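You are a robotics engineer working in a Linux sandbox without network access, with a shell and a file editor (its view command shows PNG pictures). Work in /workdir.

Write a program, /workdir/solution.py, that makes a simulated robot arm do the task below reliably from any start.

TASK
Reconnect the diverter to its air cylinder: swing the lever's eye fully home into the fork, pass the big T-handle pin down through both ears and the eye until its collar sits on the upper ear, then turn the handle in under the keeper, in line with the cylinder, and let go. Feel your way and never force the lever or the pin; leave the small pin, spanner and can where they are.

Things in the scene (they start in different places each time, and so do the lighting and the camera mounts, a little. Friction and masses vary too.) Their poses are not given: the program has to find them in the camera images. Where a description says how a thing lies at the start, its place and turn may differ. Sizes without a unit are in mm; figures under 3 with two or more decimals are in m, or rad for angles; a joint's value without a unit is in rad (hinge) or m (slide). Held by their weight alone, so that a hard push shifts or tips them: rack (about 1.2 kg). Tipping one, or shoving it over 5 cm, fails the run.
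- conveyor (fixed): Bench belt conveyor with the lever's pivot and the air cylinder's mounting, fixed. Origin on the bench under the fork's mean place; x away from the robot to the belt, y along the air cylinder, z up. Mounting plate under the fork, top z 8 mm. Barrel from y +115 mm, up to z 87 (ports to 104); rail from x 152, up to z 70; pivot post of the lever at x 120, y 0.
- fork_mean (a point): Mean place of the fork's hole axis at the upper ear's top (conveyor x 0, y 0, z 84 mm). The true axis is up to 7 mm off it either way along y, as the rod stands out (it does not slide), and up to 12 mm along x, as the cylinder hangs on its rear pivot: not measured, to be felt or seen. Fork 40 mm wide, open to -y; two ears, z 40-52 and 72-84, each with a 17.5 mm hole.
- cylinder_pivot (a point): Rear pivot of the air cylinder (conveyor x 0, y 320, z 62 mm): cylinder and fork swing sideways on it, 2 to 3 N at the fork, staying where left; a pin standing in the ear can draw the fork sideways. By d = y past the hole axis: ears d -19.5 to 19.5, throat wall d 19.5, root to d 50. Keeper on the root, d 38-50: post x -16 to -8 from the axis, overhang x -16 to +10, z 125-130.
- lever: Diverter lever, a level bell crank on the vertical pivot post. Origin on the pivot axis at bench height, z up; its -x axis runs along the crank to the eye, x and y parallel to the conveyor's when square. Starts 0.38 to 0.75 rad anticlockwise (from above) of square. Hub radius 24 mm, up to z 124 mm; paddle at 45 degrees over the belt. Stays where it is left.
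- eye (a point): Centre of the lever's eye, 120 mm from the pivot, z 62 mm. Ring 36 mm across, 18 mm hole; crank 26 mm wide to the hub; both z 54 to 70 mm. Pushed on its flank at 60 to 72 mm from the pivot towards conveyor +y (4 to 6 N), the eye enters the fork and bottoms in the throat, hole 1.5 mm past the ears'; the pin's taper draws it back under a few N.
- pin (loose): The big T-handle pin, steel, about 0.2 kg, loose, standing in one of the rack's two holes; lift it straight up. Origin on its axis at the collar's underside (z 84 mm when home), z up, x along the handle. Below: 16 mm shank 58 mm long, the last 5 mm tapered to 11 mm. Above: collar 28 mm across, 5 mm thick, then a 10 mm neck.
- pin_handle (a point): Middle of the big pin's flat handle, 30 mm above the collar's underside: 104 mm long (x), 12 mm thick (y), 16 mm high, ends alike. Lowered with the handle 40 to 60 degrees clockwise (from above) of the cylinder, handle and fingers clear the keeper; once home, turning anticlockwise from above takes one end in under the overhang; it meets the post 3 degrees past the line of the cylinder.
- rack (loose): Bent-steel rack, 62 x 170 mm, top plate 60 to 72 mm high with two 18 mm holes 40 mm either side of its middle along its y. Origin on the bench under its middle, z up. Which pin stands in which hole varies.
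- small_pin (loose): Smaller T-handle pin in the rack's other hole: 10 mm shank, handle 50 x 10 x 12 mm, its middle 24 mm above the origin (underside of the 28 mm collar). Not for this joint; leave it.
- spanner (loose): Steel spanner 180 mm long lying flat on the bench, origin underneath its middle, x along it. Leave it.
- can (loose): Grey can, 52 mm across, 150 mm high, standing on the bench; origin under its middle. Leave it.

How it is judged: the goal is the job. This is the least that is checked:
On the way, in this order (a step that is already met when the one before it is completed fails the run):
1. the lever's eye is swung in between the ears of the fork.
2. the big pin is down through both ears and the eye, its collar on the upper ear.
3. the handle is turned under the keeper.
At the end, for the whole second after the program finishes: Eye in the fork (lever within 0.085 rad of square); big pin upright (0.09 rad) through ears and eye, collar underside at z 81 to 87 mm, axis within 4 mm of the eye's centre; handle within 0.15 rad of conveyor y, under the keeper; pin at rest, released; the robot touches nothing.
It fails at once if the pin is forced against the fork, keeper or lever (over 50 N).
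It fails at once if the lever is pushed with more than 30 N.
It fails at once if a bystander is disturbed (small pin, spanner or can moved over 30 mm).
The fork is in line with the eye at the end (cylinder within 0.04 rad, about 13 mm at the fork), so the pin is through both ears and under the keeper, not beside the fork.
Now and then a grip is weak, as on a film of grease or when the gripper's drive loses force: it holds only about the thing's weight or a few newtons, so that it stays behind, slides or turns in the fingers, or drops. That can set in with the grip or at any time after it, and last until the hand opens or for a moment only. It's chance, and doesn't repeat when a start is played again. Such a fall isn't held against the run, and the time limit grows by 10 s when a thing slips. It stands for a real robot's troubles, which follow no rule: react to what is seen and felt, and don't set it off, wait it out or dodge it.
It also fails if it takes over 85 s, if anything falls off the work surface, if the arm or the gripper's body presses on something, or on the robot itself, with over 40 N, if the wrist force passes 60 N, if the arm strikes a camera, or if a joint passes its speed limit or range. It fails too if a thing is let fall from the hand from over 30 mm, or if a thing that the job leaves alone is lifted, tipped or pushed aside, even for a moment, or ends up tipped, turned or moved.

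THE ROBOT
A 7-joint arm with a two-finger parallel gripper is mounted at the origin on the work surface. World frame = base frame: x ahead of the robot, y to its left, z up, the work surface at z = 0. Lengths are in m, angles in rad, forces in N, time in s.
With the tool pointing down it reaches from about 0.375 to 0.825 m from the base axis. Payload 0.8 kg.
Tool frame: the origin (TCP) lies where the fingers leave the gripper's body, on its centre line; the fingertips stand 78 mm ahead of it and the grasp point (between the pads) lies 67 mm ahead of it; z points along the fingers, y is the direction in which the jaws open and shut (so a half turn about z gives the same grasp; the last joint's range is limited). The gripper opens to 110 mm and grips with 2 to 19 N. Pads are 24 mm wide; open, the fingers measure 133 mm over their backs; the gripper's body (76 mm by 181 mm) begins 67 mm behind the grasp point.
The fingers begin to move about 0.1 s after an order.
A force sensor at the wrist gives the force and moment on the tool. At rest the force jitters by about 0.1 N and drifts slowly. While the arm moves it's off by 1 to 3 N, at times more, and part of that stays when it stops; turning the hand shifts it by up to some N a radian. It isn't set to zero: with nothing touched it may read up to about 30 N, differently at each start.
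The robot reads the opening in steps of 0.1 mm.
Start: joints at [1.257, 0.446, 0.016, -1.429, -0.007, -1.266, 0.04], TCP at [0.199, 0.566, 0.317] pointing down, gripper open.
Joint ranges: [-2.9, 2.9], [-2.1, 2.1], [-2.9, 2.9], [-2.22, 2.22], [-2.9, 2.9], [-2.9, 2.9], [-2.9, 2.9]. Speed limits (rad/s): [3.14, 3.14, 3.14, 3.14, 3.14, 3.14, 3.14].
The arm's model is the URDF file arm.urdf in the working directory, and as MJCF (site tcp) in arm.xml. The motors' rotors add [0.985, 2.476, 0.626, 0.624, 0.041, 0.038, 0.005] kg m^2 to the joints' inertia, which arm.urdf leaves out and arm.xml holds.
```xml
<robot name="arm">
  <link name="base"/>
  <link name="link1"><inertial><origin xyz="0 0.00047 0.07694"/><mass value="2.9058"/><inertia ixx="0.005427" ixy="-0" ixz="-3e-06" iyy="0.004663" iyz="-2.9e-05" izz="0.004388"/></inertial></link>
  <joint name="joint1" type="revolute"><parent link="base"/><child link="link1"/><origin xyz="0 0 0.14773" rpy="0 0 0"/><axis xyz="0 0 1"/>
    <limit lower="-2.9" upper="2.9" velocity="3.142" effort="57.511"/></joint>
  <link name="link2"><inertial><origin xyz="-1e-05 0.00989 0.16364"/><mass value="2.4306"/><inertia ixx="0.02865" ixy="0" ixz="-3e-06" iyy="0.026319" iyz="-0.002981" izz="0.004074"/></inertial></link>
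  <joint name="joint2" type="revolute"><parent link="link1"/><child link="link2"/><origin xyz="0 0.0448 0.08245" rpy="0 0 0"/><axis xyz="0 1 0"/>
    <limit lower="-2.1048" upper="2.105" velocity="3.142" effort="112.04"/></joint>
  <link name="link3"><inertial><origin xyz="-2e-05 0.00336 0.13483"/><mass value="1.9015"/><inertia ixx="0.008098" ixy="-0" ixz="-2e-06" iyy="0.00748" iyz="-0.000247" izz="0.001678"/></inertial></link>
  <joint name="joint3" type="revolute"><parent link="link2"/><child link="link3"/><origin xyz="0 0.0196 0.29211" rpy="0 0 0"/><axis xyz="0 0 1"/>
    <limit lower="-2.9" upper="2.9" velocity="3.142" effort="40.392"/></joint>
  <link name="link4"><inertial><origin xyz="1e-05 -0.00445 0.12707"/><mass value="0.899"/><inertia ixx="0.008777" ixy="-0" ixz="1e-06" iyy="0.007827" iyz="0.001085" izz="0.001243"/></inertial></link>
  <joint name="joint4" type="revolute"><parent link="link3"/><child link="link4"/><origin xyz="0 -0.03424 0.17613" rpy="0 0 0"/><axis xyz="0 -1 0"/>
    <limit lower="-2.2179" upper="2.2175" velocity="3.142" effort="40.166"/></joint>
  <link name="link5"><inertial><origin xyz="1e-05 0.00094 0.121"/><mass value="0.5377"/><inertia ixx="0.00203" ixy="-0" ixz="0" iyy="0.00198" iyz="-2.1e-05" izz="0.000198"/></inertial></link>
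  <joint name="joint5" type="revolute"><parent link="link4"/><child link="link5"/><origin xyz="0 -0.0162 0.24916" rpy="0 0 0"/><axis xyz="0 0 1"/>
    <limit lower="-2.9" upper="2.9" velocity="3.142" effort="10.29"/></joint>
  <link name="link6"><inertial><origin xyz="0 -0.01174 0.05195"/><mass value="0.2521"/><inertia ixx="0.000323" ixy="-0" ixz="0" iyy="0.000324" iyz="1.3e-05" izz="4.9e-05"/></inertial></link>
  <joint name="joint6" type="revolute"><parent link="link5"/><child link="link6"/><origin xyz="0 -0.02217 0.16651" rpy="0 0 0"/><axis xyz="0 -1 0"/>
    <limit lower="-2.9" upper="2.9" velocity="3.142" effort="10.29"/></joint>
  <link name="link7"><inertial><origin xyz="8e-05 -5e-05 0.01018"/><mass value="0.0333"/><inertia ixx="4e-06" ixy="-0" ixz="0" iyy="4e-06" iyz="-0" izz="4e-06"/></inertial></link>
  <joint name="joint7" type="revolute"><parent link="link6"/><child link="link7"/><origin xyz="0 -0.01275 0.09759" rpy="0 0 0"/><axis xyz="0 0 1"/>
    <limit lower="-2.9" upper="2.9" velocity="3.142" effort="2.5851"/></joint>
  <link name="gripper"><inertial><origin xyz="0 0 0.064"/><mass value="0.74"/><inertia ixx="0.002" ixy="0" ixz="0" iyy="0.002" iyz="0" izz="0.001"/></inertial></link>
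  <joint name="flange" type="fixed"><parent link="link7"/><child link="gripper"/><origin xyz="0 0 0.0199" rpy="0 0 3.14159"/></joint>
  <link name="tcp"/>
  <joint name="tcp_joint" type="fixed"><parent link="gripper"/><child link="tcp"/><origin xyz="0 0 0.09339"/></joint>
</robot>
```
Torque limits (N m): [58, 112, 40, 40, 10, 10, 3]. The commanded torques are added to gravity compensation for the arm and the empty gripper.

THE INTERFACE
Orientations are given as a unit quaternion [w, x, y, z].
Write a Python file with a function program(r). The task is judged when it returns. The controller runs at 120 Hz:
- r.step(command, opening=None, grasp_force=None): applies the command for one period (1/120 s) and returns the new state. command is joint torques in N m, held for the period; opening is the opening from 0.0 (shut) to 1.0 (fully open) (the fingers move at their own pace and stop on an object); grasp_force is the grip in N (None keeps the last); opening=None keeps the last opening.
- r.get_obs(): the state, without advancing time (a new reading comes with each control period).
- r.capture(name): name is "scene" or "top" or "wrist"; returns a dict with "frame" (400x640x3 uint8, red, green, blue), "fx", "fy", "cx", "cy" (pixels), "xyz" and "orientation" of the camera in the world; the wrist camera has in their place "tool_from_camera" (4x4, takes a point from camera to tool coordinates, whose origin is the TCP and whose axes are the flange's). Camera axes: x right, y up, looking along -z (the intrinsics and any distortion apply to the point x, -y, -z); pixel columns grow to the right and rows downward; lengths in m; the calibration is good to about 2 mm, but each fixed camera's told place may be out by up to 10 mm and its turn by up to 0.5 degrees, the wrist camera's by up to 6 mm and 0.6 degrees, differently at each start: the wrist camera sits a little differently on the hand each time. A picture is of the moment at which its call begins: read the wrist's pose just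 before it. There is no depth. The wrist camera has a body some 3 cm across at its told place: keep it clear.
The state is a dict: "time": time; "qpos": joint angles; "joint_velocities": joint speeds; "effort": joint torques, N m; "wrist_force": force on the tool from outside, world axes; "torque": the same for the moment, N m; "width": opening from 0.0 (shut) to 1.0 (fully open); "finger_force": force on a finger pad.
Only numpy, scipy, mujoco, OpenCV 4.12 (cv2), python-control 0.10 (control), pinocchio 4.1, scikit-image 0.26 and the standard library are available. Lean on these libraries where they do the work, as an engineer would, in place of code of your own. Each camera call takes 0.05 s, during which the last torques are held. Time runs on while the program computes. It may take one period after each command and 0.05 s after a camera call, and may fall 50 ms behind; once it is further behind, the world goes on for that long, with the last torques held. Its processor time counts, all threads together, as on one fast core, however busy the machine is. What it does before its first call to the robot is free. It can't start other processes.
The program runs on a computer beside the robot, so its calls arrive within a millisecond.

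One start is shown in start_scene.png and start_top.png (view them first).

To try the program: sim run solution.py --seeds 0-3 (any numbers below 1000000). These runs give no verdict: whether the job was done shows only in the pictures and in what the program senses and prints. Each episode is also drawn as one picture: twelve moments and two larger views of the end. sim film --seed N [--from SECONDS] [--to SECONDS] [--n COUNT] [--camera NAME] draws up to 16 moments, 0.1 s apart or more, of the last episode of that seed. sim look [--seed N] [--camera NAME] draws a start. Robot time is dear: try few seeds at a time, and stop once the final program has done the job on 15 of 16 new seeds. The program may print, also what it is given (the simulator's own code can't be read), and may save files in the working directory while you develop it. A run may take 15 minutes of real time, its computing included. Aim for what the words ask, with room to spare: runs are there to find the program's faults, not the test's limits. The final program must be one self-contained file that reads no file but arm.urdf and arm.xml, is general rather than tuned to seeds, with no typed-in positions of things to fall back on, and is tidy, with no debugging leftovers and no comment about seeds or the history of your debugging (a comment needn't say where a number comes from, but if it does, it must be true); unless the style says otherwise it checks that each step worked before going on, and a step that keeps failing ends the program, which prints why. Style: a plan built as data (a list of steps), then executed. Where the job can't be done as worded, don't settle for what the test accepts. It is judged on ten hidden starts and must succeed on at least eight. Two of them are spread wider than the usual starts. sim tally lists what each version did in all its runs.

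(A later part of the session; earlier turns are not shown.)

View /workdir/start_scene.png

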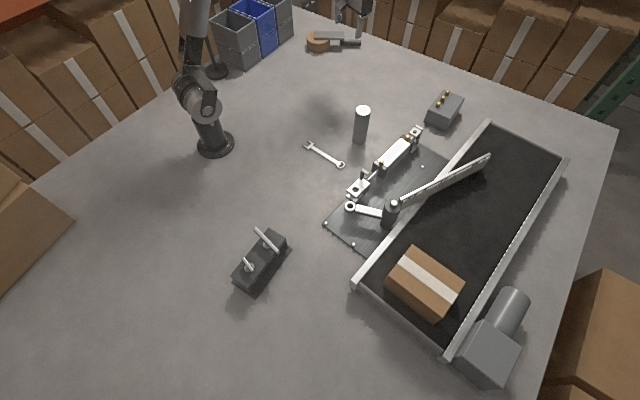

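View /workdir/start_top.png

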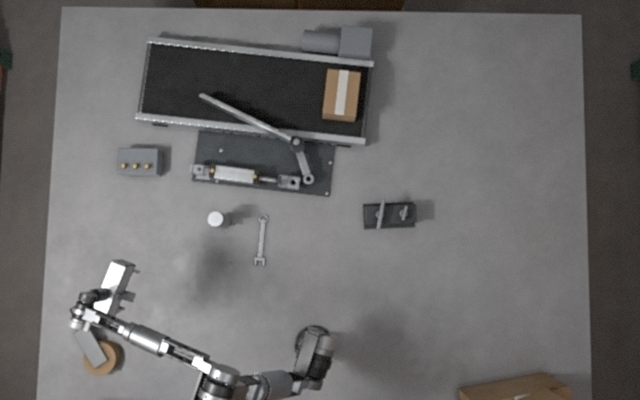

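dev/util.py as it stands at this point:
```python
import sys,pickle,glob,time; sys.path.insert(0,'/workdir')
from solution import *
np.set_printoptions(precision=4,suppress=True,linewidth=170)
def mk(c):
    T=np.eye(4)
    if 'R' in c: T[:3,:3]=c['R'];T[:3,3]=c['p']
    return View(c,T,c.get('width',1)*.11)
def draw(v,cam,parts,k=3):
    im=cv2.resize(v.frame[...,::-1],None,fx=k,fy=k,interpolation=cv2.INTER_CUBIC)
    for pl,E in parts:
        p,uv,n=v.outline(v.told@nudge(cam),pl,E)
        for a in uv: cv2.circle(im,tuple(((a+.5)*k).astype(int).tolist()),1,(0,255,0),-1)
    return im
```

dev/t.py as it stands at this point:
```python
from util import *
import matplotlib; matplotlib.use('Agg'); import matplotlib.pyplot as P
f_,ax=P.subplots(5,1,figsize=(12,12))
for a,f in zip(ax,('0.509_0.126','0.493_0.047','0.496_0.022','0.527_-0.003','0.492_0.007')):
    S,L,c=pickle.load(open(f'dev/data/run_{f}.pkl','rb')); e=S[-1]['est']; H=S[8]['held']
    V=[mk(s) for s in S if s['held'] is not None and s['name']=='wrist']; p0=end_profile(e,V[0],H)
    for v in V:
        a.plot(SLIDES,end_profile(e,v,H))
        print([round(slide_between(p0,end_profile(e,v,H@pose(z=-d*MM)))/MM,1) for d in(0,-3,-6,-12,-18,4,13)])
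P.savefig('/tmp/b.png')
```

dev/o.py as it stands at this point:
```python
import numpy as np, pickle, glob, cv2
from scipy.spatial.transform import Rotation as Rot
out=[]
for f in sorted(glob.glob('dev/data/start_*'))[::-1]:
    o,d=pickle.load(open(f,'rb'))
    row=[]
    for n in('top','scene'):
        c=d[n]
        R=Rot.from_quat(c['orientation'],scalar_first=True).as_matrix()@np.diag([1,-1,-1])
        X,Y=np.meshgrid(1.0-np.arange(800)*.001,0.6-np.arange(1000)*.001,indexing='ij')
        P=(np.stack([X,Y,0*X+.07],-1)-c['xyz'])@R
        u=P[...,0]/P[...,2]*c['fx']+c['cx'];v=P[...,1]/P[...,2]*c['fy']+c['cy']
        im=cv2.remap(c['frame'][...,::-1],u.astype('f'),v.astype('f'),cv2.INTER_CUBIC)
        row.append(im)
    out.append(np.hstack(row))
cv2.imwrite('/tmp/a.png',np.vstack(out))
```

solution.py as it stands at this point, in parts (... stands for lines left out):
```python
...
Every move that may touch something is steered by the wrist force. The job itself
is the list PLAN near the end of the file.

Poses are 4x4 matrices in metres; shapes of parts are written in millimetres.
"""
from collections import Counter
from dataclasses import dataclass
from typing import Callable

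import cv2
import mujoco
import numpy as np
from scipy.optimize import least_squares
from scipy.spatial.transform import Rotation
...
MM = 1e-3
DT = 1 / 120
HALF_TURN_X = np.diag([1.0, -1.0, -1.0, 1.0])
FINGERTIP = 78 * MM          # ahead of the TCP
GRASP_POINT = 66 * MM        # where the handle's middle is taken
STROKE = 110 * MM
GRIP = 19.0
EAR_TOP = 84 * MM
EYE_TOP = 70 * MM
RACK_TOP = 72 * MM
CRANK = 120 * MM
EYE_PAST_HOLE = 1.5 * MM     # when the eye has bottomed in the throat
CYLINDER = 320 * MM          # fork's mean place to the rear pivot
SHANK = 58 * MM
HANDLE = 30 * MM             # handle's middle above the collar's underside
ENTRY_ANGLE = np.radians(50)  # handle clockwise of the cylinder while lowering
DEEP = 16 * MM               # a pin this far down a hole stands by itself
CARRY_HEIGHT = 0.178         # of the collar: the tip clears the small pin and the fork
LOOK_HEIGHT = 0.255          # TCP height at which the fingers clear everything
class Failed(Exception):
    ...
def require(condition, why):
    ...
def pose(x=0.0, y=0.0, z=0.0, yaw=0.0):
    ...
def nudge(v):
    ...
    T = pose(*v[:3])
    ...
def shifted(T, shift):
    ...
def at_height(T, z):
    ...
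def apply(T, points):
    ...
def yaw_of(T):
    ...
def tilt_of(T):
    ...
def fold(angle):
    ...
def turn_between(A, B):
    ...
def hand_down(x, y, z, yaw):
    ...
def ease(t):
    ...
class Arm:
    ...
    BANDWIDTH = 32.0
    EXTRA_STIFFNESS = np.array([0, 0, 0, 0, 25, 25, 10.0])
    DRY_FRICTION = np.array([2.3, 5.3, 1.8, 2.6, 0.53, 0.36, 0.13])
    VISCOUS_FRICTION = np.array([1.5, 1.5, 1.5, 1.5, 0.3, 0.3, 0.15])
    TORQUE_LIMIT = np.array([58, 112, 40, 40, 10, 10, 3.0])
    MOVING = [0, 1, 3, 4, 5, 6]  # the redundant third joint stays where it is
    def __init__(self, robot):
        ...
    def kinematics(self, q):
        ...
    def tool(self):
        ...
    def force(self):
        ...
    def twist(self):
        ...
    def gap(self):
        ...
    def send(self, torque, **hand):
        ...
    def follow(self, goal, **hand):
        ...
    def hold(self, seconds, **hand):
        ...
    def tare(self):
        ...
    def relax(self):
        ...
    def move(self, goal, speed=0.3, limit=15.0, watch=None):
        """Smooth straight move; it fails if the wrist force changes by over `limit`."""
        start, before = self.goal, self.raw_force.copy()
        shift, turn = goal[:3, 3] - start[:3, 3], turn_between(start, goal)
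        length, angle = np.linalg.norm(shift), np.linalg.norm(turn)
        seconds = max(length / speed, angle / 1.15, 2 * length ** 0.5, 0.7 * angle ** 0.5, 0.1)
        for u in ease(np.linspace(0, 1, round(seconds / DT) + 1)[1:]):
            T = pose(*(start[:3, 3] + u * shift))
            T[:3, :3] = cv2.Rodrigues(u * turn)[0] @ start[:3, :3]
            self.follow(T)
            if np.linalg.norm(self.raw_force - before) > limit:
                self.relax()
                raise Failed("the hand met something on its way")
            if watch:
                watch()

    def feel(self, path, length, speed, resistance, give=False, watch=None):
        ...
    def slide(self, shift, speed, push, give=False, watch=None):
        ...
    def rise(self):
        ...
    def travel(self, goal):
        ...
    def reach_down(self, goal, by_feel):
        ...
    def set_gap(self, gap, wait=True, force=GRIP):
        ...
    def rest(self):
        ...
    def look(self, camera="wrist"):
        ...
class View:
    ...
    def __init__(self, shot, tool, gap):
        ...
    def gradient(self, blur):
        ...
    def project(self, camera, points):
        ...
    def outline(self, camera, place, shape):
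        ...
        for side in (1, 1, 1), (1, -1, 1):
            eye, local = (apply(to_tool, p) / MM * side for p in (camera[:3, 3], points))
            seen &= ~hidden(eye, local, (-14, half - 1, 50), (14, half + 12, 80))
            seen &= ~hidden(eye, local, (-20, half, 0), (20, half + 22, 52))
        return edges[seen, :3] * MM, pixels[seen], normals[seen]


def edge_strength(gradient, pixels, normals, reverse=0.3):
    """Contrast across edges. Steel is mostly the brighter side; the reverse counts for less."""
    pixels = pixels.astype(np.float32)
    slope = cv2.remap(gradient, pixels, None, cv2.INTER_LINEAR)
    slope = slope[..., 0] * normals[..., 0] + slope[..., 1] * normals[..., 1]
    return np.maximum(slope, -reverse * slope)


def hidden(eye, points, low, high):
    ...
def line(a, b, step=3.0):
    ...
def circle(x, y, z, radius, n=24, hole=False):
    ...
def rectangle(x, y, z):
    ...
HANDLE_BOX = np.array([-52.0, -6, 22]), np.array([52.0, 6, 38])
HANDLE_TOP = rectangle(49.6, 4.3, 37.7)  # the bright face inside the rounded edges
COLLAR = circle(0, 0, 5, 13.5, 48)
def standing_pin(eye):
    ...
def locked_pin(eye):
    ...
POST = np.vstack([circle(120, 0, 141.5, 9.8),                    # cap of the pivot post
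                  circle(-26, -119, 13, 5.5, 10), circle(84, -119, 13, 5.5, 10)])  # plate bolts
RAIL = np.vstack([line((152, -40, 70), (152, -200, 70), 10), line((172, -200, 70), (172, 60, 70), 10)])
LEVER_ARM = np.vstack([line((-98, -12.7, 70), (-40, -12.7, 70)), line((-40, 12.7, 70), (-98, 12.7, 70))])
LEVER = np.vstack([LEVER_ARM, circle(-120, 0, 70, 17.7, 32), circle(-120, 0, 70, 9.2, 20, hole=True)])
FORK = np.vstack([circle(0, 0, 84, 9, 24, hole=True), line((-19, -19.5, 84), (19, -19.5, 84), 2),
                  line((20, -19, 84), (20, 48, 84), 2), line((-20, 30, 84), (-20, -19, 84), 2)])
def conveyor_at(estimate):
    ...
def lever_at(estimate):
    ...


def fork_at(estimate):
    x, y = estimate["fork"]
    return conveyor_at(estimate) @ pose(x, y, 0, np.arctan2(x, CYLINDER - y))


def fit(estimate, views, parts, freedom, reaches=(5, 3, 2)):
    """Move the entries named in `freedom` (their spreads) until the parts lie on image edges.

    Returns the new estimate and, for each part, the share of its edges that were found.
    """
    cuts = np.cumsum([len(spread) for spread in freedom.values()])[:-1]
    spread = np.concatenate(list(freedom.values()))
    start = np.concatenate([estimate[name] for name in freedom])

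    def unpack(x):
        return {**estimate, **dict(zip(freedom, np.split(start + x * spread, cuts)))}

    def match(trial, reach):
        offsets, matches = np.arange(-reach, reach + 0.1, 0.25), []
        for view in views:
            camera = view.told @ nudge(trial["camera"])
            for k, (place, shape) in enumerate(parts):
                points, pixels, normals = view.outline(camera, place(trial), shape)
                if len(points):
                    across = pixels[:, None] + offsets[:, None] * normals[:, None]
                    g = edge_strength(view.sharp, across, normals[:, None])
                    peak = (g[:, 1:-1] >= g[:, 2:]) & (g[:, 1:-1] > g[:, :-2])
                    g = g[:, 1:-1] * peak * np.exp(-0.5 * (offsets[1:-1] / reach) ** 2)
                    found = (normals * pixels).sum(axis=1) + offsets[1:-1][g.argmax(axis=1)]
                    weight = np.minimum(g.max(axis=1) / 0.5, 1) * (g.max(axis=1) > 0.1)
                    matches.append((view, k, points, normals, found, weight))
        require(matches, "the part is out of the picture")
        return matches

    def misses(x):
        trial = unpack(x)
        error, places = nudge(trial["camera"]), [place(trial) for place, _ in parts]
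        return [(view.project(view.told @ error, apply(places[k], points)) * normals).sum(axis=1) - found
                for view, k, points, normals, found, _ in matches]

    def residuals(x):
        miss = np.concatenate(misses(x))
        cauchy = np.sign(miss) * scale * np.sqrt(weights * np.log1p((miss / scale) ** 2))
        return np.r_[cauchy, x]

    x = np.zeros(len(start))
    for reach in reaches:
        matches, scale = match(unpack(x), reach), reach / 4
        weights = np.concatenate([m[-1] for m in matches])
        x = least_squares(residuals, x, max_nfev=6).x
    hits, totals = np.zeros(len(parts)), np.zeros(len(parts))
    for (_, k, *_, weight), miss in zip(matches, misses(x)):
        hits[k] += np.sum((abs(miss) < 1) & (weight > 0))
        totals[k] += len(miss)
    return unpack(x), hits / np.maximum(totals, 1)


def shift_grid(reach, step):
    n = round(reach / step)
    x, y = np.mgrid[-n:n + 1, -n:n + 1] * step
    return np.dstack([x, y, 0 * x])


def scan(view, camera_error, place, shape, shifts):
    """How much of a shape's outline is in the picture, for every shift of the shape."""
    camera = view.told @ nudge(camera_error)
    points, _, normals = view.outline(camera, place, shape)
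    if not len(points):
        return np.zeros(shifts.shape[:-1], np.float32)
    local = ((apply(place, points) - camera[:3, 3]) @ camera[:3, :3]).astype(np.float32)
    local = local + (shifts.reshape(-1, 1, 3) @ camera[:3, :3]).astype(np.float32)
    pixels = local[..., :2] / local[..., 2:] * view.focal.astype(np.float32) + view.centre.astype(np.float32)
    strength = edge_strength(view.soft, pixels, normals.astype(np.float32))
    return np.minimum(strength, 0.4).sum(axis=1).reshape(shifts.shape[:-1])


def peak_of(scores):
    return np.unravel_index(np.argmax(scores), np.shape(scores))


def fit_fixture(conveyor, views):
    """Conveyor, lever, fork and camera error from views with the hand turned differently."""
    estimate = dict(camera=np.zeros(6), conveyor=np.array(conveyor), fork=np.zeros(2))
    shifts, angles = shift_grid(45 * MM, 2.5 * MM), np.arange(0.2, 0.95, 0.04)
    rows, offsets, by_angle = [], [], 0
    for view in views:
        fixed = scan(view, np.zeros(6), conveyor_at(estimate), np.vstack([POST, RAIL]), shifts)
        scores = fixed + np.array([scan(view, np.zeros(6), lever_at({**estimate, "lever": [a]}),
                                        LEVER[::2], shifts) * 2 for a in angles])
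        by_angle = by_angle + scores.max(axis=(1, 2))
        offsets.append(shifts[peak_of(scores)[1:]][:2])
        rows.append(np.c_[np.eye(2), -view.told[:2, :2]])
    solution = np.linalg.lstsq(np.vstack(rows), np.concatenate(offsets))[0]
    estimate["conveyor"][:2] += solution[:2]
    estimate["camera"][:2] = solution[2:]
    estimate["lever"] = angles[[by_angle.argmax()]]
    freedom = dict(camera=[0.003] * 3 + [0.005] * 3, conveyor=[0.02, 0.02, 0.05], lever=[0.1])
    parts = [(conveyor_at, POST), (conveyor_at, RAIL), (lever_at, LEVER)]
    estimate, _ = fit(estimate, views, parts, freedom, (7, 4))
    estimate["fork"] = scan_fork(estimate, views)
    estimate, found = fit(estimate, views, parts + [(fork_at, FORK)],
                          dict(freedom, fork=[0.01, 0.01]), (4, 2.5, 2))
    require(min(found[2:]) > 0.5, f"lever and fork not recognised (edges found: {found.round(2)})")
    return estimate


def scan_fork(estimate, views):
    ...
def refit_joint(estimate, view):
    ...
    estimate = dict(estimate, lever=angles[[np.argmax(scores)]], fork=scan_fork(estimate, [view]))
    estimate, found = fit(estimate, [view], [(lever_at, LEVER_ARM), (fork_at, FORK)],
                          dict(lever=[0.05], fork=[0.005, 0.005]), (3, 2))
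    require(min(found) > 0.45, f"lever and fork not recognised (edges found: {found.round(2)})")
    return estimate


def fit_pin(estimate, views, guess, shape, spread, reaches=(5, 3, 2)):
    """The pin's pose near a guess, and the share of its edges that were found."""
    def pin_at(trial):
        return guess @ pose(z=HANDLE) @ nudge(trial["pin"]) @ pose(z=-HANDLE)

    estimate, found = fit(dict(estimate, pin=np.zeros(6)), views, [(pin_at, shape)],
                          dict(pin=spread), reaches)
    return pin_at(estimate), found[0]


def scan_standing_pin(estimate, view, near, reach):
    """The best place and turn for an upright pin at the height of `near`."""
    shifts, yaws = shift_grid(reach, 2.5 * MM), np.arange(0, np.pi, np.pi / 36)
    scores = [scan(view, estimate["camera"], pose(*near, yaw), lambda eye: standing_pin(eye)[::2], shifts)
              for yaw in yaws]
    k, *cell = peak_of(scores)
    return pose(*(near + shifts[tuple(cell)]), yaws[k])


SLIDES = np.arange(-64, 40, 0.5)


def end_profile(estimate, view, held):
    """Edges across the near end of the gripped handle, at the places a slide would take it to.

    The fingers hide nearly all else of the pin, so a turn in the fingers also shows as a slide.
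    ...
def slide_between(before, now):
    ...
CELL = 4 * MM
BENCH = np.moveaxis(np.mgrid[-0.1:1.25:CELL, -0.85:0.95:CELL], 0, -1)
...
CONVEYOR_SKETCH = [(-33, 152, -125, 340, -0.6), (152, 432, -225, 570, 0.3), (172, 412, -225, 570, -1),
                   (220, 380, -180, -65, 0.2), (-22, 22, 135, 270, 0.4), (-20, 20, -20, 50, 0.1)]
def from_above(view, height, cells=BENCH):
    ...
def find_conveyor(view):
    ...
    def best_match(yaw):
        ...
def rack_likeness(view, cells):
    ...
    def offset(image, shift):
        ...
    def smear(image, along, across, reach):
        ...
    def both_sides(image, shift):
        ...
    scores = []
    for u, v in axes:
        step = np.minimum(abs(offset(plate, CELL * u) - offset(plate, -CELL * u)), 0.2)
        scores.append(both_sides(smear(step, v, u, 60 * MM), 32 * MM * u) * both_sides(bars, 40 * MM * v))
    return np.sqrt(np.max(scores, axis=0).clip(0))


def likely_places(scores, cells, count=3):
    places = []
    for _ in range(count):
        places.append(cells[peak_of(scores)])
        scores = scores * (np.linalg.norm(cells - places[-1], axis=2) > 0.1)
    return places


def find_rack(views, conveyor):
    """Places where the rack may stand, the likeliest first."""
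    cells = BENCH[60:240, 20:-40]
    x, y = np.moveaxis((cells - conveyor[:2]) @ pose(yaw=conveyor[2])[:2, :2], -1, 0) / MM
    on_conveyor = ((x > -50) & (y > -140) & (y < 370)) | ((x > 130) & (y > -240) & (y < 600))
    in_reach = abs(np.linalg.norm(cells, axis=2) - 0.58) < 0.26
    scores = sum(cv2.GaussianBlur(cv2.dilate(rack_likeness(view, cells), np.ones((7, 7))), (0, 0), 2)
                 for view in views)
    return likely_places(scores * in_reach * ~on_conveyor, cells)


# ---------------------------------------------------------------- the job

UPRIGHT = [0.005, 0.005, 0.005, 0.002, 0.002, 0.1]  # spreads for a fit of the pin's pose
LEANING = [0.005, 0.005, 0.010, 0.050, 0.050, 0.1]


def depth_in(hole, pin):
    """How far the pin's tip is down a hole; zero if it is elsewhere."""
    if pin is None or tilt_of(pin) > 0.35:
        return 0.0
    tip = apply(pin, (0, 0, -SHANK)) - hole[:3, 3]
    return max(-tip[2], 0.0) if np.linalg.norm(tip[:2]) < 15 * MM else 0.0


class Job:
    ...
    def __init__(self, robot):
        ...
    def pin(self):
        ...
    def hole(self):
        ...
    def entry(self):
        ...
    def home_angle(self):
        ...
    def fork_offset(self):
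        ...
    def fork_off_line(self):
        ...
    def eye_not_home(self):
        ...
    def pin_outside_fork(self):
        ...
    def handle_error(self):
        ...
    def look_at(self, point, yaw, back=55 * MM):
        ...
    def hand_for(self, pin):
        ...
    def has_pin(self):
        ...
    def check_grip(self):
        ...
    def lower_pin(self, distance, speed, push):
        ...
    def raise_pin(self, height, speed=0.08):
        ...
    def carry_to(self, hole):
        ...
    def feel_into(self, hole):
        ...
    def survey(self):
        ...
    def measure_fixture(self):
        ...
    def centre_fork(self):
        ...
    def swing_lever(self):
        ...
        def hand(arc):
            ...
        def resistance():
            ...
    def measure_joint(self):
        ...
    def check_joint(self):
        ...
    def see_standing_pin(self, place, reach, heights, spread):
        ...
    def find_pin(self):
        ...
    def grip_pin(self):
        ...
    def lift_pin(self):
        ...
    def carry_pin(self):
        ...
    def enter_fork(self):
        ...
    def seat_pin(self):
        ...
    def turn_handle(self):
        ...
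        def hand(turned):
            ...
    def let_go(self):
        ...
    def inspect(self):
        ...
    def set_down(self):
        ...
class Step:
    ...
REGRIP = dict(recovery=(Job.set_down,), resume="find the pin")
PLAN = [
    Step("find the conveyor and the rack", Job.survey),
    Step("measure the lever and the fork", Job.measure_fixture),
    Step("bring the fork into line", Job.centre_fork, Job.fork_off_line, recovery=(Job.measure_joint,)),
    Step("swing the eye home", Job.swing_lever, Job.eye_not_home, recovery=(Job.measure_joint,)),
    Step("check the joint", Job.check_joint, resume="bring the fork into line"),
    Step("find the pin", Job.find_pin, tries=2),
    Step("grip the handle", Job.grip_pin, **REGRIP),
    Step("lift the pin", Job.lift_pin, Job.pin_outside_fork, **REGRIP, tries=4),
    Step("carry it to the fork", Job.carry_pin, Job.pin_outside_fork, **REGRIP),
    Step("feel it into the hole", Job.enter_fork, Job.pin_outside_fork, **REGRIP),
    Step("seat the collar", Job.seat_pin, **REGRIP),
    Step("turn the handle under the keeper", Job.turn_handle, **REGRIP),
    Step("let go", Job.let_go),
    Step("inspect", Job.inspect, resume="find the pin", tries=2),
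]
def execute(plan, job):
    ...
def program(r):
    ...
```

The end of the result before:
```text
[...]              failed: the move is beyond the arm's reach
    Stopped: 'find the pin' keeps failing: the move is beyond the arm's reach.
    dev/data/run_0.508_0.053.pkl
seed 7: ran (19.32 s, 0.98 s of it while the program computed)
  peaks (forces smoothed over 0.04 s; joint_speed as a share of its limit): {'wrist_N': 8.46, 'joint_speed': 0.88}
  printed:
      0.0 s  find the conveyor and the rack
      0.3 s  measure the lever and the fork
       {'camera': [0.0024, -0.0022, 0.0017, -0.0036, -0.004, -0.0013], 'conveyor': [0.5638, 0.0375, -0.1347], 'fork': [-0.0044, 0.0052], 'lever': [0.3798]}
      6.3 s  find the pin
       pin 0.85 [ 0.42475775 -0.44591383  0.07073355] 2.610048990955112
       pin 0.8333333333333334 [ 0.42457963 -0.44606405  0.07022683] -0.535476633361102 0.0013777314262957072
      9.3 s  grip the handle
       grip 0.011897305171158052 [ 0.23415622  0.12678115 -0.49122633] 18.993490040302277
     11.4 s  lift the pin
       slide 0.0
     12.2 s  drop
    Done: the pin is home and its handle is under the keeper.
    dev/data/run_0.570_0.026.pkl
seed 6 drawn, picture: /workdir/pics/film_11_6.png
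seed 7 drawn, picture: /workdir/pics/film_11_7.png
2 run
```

```bash
cd /workdir; python - <<'E'
s=open('solution.py').read()
s=s.replace('''        seconds = max(length / speed, angle / 1.15, 2''','''        sweep = np.cross(start[:3, 3], shift)[2] / min(start[:2, 3] @ start[:2, 3], goal[:2, 3] @ goal[:2, 3])
        wrist = max(angle, abs(turn[2] - sweep))  # the last joint also undoes the base's turn
        seconds = max(length / speed, wrist / 1.1, 2''')
open('solution.py','w').write(s)
E
python - <<'E'
import pickle,cv2,numpy as np
S,L,c=pickle.load(open('dev/data/run_0.570_0.026.pkl','rb'))
cv2.imwrite('/tmp/a.png',np.vstack([cv2.resize(s['frame'][...,::-1],None,fx=2.5,fy=2.5,interpolation=cv2.INTER_CUBIC) for s in S[-2:]]))
E
sim film --seed 7 --from 13 --to 15 --n 12
```

View /tmp/a.png

```text
picture: /workdir/pics/part_0_7.png
```

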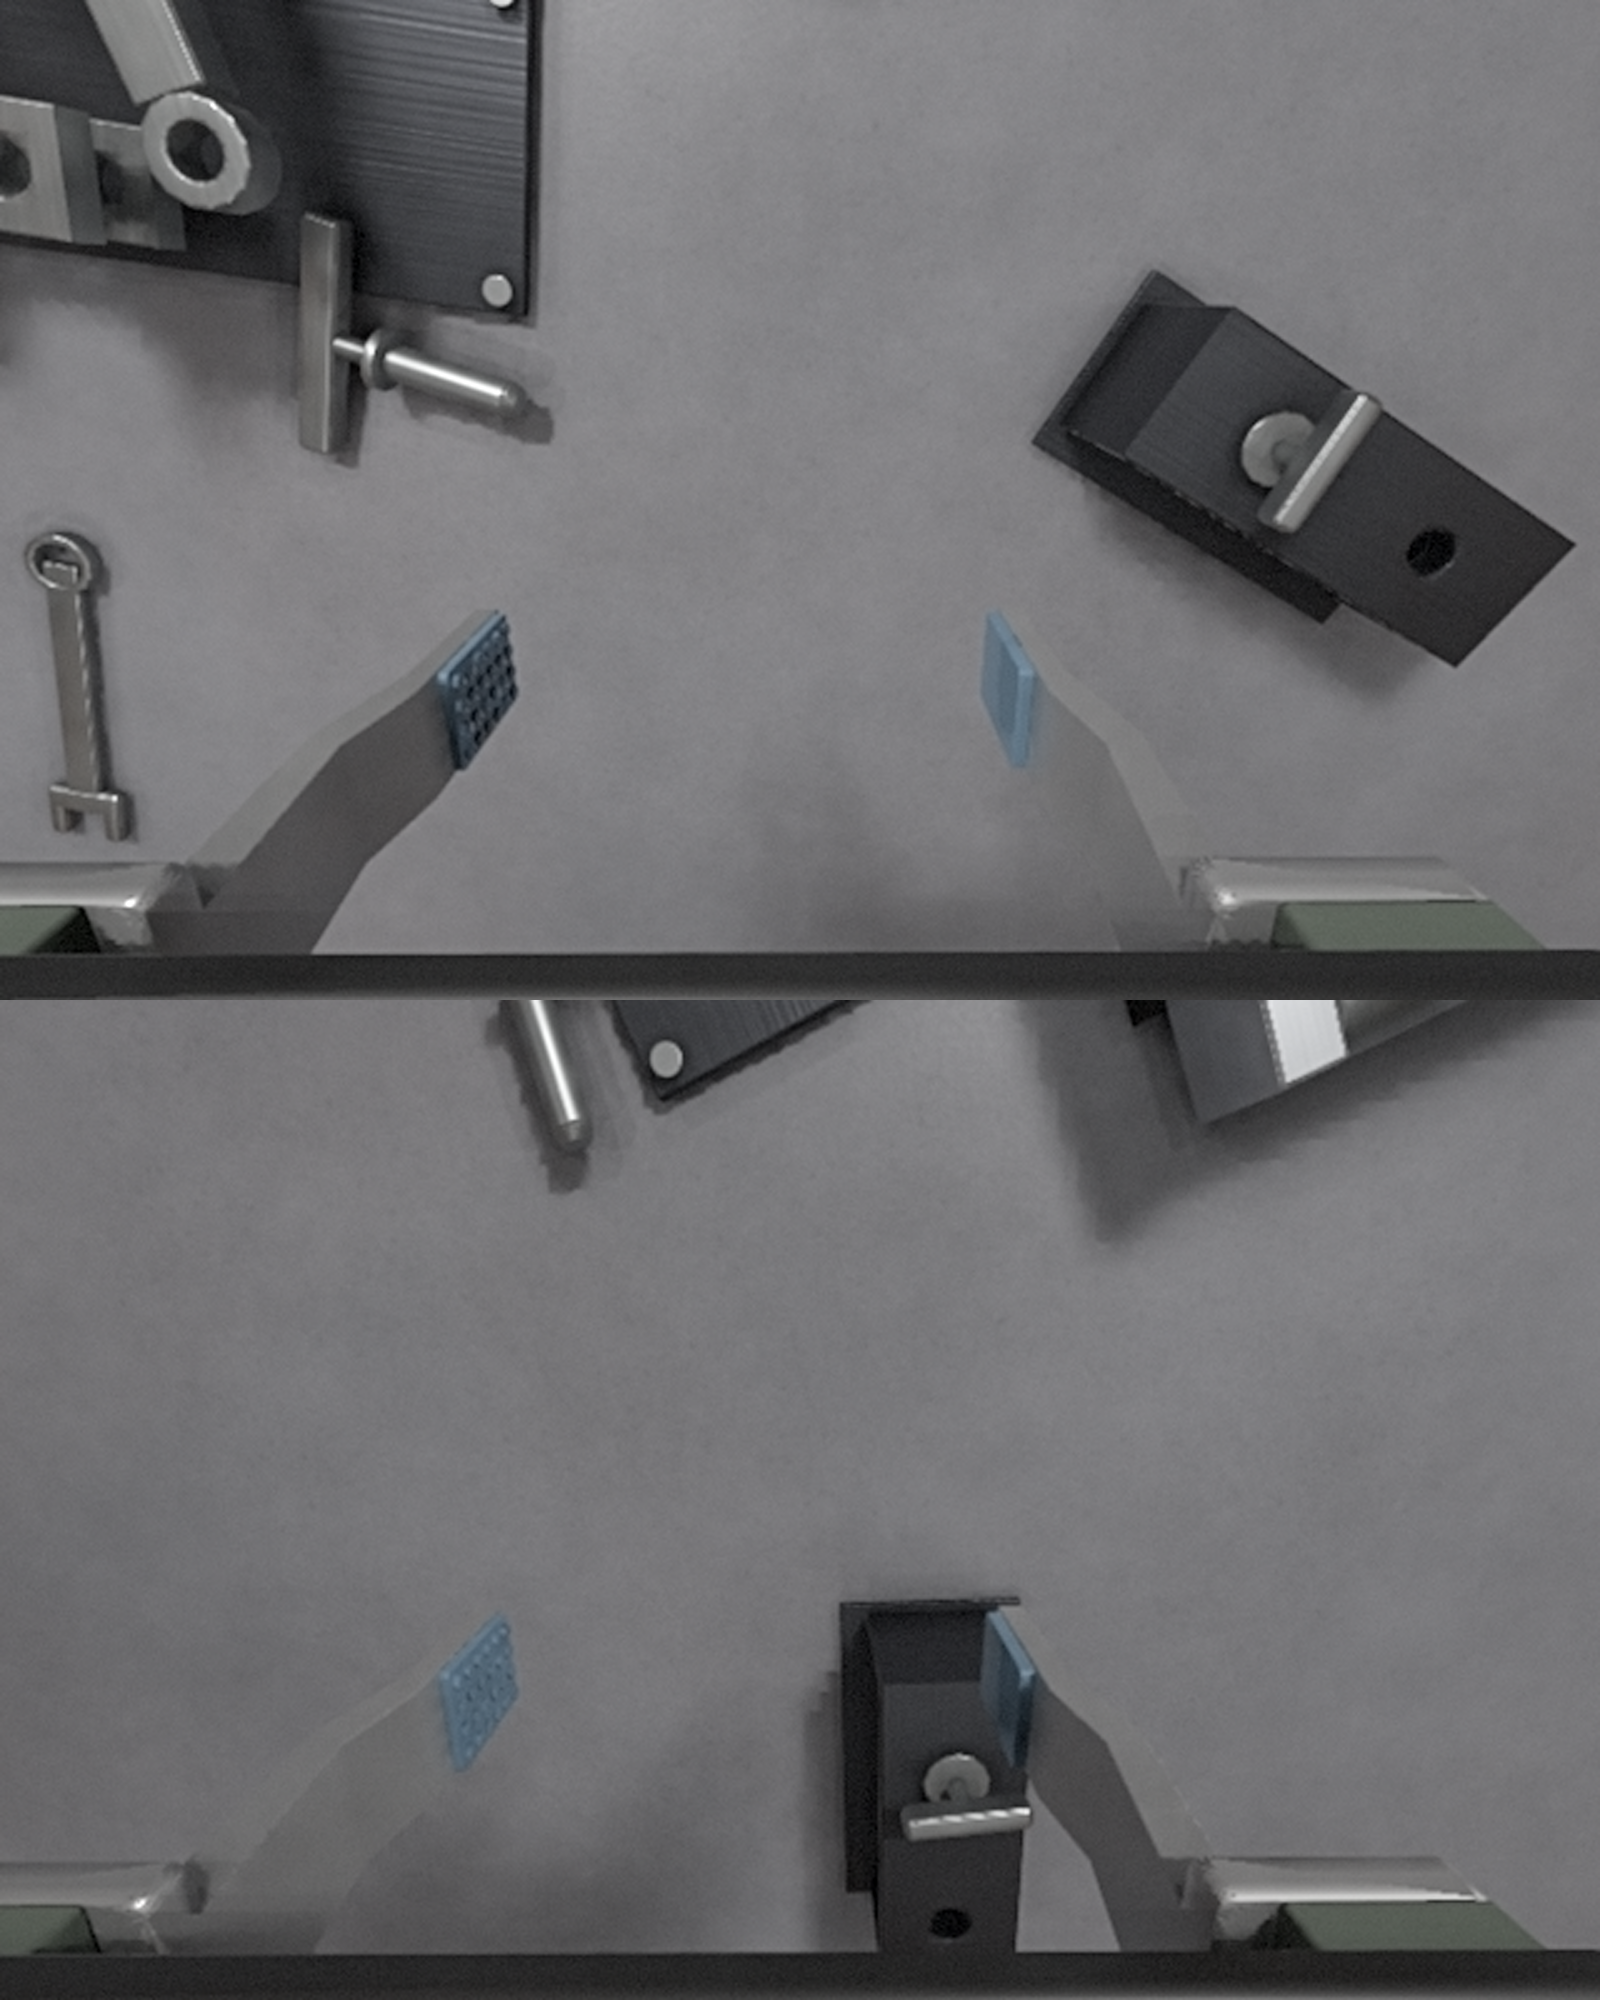

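```bash
cd /workdir; python - <<'E'
s=open('solution.py').read()
s=s.replace('''POST = np''','''def whole_pin(eye):
    """The pin seen from one side: the handle's flat face, and the outlines of collar and shank."""
    side = np.sign(eye[1])
    face = rectangle(49.6, 6.3, 5.7)[:, [0, 2, 1, 3, 5, 4]] * (1, side, -side, 1, side, -side)
    face[:, 2] += 30
    across = np.array([-eye[1], eye[0]]) / np.hypot(*eye[:2])
    edges = [face, line((*-4.5 * across, -57.5), (*4.5 * across, -57.5), 1.5)]
    for radius, bottom, top, step in (7.3, -52, -6, 2), (13.5, 0, 5, 1.2):
        edges += [line((*radius * across, bottom), (*radius * across, top), step),
                  line((*-radius * across, top), (*-radius * across, bottom), step)]
    return np.vstack(edges)


POST = np''',1)
s=s.replace('''SLIDES = np''','''def scan_lying_pin(estimate, view, near, reach):
    """Likely poses for a pin lying flat within reach of a place, the likeliest first."""
    shifts, yaws = shift_grid(reach, 3.5 * MM), np.arange(0, 2 * np.pi, np.pi / 20)
    flat = [pose(*near, 14 * MM, yaw) @ nudge((0, 0, 0, np.pi / 2, 0, 0)) for yaw in yaws]
    scores = np.array([scan(view, estimate["camera"], pin, lambda eye: whole_pin(eye)[::3], shifts)
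                       for pin in flat])
    cells = np.moveaxis(np.indices(shifts.shape[:2]), 0, -1)
    return [shifted(flat[scores[:, i, j].argmax()], shifts[i, j])
            for i, j in likely_places(scores.max(axis=0), cells, apart=6, count=5)]


SLIDES = np''',1)
a=s.index("def likely_places"); b=s.index("def find_rack")
s=s[:a]+s[b:]
s=s.replace('''def fit_fixture''','''def likely_places(scores, cells, apart, count):
    places = []
    for _ in range(count):
        places.append(cells[peak_of(scores)])
        scores = scores * (np.linalg.norm(cells - places[-1], axis=2) > apart)
    return places


def fit_fixture''',1).replace("~on_conveyor, cells)","~on_conveyor, cells, apart=0.1, count=3)")
open('solution.py','w').write(s)
E
cat > dev/t.py <<'E'
from util import *
S,L,c=pickle.load(open('dev/data/run_0.570_0.026.pkl','rb')); e=S[-1]['est']; v=mk(S[-2])
t=time.time(); G=scan_lying_pin(e,v,np.array([.5,-.15]),.16); print(time.time()-t); R=[]
for g in G:
    P,q=fit_pin(e,[v],g,whole_pin,[.005,.005,.005,.15,.15,.1]); print(g[:3,3],P[:3,3],P[2,:3],q); R.append(P)
cv2.imwrite('/tmp/a.png',draw(v,e['camera'],[(P,whole_pin) for P in R],4)[:1100,:1600])
E
python dev/t.py
```

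View /tmp/a.png

```text
0.8335921764373779
[ 0.4895 -0.031   0.014 ] [ 0.4887 -0.0325  0.0167] [-0.0266  0.9976 -0.0634] 0.3873239436619718
[ 0.5105 -0.038   0.014 ] [ 0.5081 -0.0365  0.0166] [0.0452 0.9986 0.0271] 0.40425531914893614
[ 0.507  -0.0765  0.014 ] [ 0.5058 -0.0767  0.0163] [-0.0049  0.9933 -0.1152] 0.3028169014084507
[ 0.4685 -0.024   0.014 ] [ 0.467  -0.0239  0.0135] [-0.098   0.9943 -0.0429] 0.2765957446808511
[ 0.528 -0.003  0.014] [ 0.5274 -0.002   0.0126] [-0.0286  0.9974  0.0665] 0.34507042253521125
```

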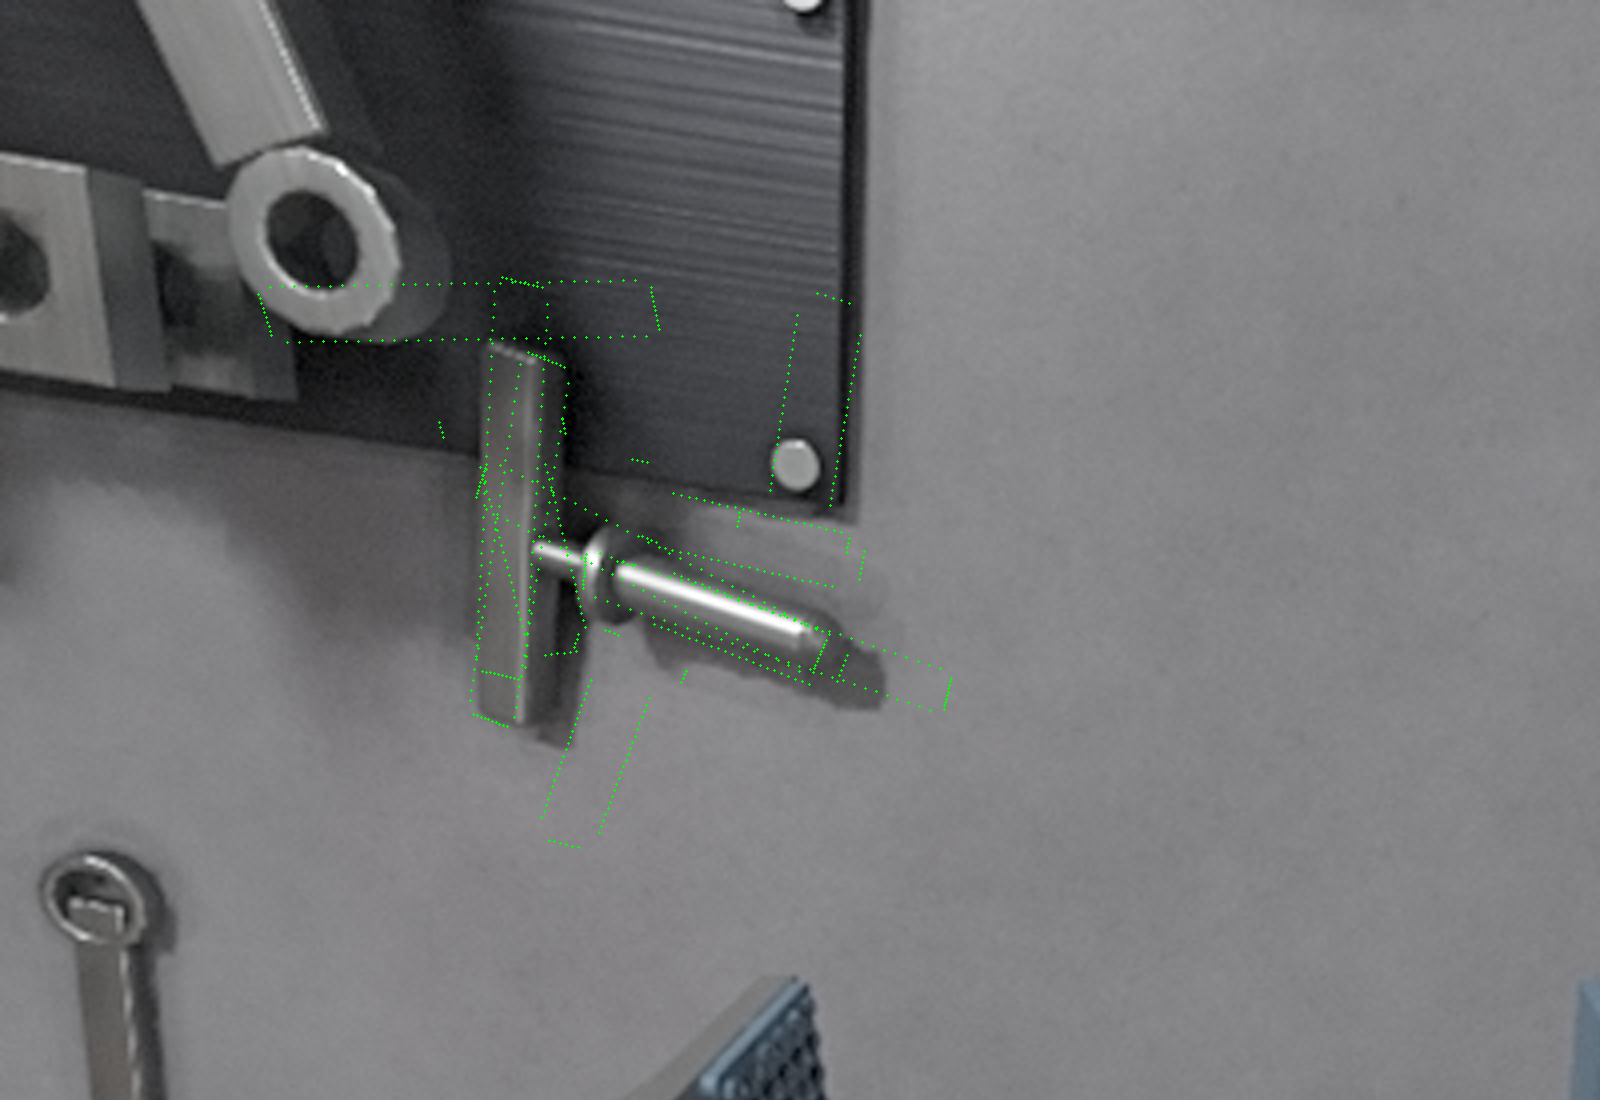

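```bash
cd /workdir; python - <<'E'
s=open('solution.py').read()
a=s.index("def whole_pin"); b=s.index("POST = np")
s=s[:a]+'''def pin_silhouette(eye):
    """Outlines of handle, collar and shank, for a pin seen more or less from the side."""
    middle, half, rounding = np.array([0, 0, 30.0]), np.array([49.5, 3.5, 5.5]), 2.5
    faces = [sign * axis for axis in np.eye(3) for sign in (-1, 1)]
    front = [(eye - middle - face * half) @ face > 0 for face in faces]
    edges = []
    for (a, a_seen), (b, b_seen) in permutations(zip(faces, front), 2):
        if a_seen and not b_seen and not a @ b:
            centre, run = middle + (a + b) * half, np.cross(a, b) * half
            out = np.cross(run, eye - centre)
            centre += rounding * out / np.linalg.norm(out)
            edges.append(line(centre - run, centre + run, 3 if run[0] else 1))
    across = np.array([-eye[1], eye[0]]) / np.hypot(*eye[:2])
    for radius, bottom, top, step in (8, -52, -6, 2), (13.8, 0, 5, 1):
        edges += [line((*radius * across, bottom), (*radius * across, top), step),
                  line((*-radius * across, top), (*-radius * across, bottom), step)]
    tip = circle(0, 0, -58, 5.5, 16)
    return np.vstack([*edges, tip[tip[:, :2] @ eye[:2] * (eye[2] + 58) < 0]])


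'''+s[b:]
s=s.replace("from typing","from itertools import permutations\nfrom typing")
s=s.replace('''def edge_strength(gradient, pixels, normals, reverse=0.3):
    """Contrast across edges. Steel is mostly the brighter side; the reverse counts for less."""''','''def edge_strength(gradient, pixels, normals, reverse):
    """Contrast across edges; where the part is the darker side it counts `reverse` times."""''')
s=s.replace('''def fit(estimate''','''def dark_weight(shape):
    """Level steel faces are nearly always brighter than what is behind; round steel is not."""
    return 1.0 if shape is pin_silhouette else 0.3


def fit(estimate''',1)
s=s.replace("across, normals[:, None])","across, normals[:, None], dark_weight(shape))")
s=s.replace("pixels, normals.astype(np.float32))","pixels, normals.astype(np.float32), dark_weight(shape))")
s=s.replace("def scan(view, camera_error, place, shape, shifts):","def scan(view, camera_error, place, shape, shifts, every=1):")
s=s.replace("    points, _, normals = view.outline(camera, place, shape)\n","    points, _, normals = (rows[::every] for rows in view.outline(camera, place, shape))\n")
s=s.replace("lambda eye: standing_pin(eye)[::2], shifts)","standing_pin, shifts, every=2)")
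a=s.index("def scan_lying_pin"); b=s.index("SLIDES = np")
s=s[:a]+'''def find_lying_pin(estimate, view, near, reach):
    """The best fit for a pin lying on its collar and its handle or tip, and its share of edges."""
    shifts = shift_grid(reach, 3.5 * MM)
    poses = [pose(*near, 15 * MM, yaw) @ nudge((0, 0, 0, np.pi / 2 + pitch, 0, 0))
             for yaw in np.arange(0, 2 * np.pi, np.pi / 20) for pitch in (0.2, -0.1)]
    scores = np.array([scan(view, estimate["camera"], pin, pin_silhouette, shifts, every=4) for pin in poses])
    cells = np.moveaxis(np.indices(shifts.shape[:2]), 0, -1)
    guesses = [shifted(poses[scores[:, i, j].argmax()], shifts[i, j])
               for i, j in likely_places(scores.max(axis=0), cells, apart=1.5, count=10)]
    return max((fit_pin(estimate, [view], guess, pin_silhouette, LYING, (5, 3, 2, 2)) for guess in guesses),
               key=lambda result: result[1])


'''+s[b:]
u=s[s.index("UPRIGHT = ["):s.index("def depth_in")]
s=s.replace(u,"")
s=s.replace("def fit_pin(",u.rstrip()+"\nLYING = [0.005, 0.005, 0.005, 0.150, 0.100, 0.1]\n\n\ndef fit_pin(")
open('solution.py','w').write(s)
E
cat > dev/t.py <<'E'
from util import *
import solution as s
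S,L,c=pickle.load(open('dev/data/run_0.570_0.026.pkl','rb')); e=S[-1]['est']; v=mk(S[-2])
f=s.fit_pin
def g(*a): r=f(*a); print(r[0][:3,3],r[0][2,:3],r[1]); return r
s.fit_pin=g
t=time.time(); P,q=find_lying_pin(e,v,np.array([.5,-.15]),.16); print(time.time()-t)
print(find_lying_pin(e,mk(S[-1]),np.array([.5,-.25]),.16)[1])
cv2.imwrite('/tmp/a.png',draw(v,e['camera'],[(P,pin_silhouette)],6)[400:1300,500:1600])
E
python dev/t.py
```

View /tmp/a.png

```text
[ 0.4942 -0.0275  0.0175] [ 0.1014  0.9711 -0.2161] 0.6325301204819277
[ 0.4915 -0.0203  0.0174] [ 0.054   0.9447 -0.3235] 0.5060240963855421
[ 0.4853 -0.0366  0.016 ] [-0.0488  0.9558 -0.2899] 0.608433734939759
[ 0.4932 -0.034   0.0138] [0.076  0.9864 0.1454] 0.4819277108433735
[ 0.4867 -0.0332  0.0171] [-0.0568  0.9494 -0.3088] 0.5843373493975904
[ 0.4774 -0.036   0.0085] [0.0199 0.9868 0.1608] 0.5963855421686747
[ 0.5171 -0.0218  0.0154] [-0.0008  0.9843 -0.1766] 0.3614457831325301
[ 0.504 -0.024  0.013] [0.0638 0.9869 0.148 ] 0.4036144578313253
[ 0.5104 -0.0278  0.0171] [-0.1139  0.9743  0.1944] 0.4397590361445783
[ 0.5252 -0.0274  0.0142] [ 0.0151  0.9793 -0.2016] 0.3855421686746988
1.7734744548797607
[ 0.4611 -0.374   0.0145] [-0.0222  0.9889 -0.1467] 0.5864661654135338
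[ 0.4375 -0.3945  0.0157] [-0.0391  0.9944  0.0982] 0.3597122302158273
[ 0.4331 -0.4011  0.0109] [ 0.0194  0.9972 -0.0722] 0.3262411347517731
[ 0.429  -0.4089  0.0117] [-0.0294  0.9768  0.2122] 0.39416058394160586
[ 0.4386 -0.4108  0.0174] [ 0.088   0.98   -0.1782] 0.678082191780822
[ 0.4137 -0.4154  0.0075] [0.1495 0.9655 0.2133] 0.39473684210526316
[ 0.4589 -0.3727  0.0261] [ 0.1869  0.8937 -0.4078] 0.6323529411764706
[ 0.4598 -0.3913  0.0141] [-0.0617  0.9752  0.2127] 0.4049586776859504
[ 0.4561 -0.3942  0.0182] [0.0161 0.9993 0.0342] 0.2892561983471074
[ 0.41   -0.4068  0.013 ] [ 0.0052  0.9709 -0.2395] 0.4397590361445783
0.678082191780822
```

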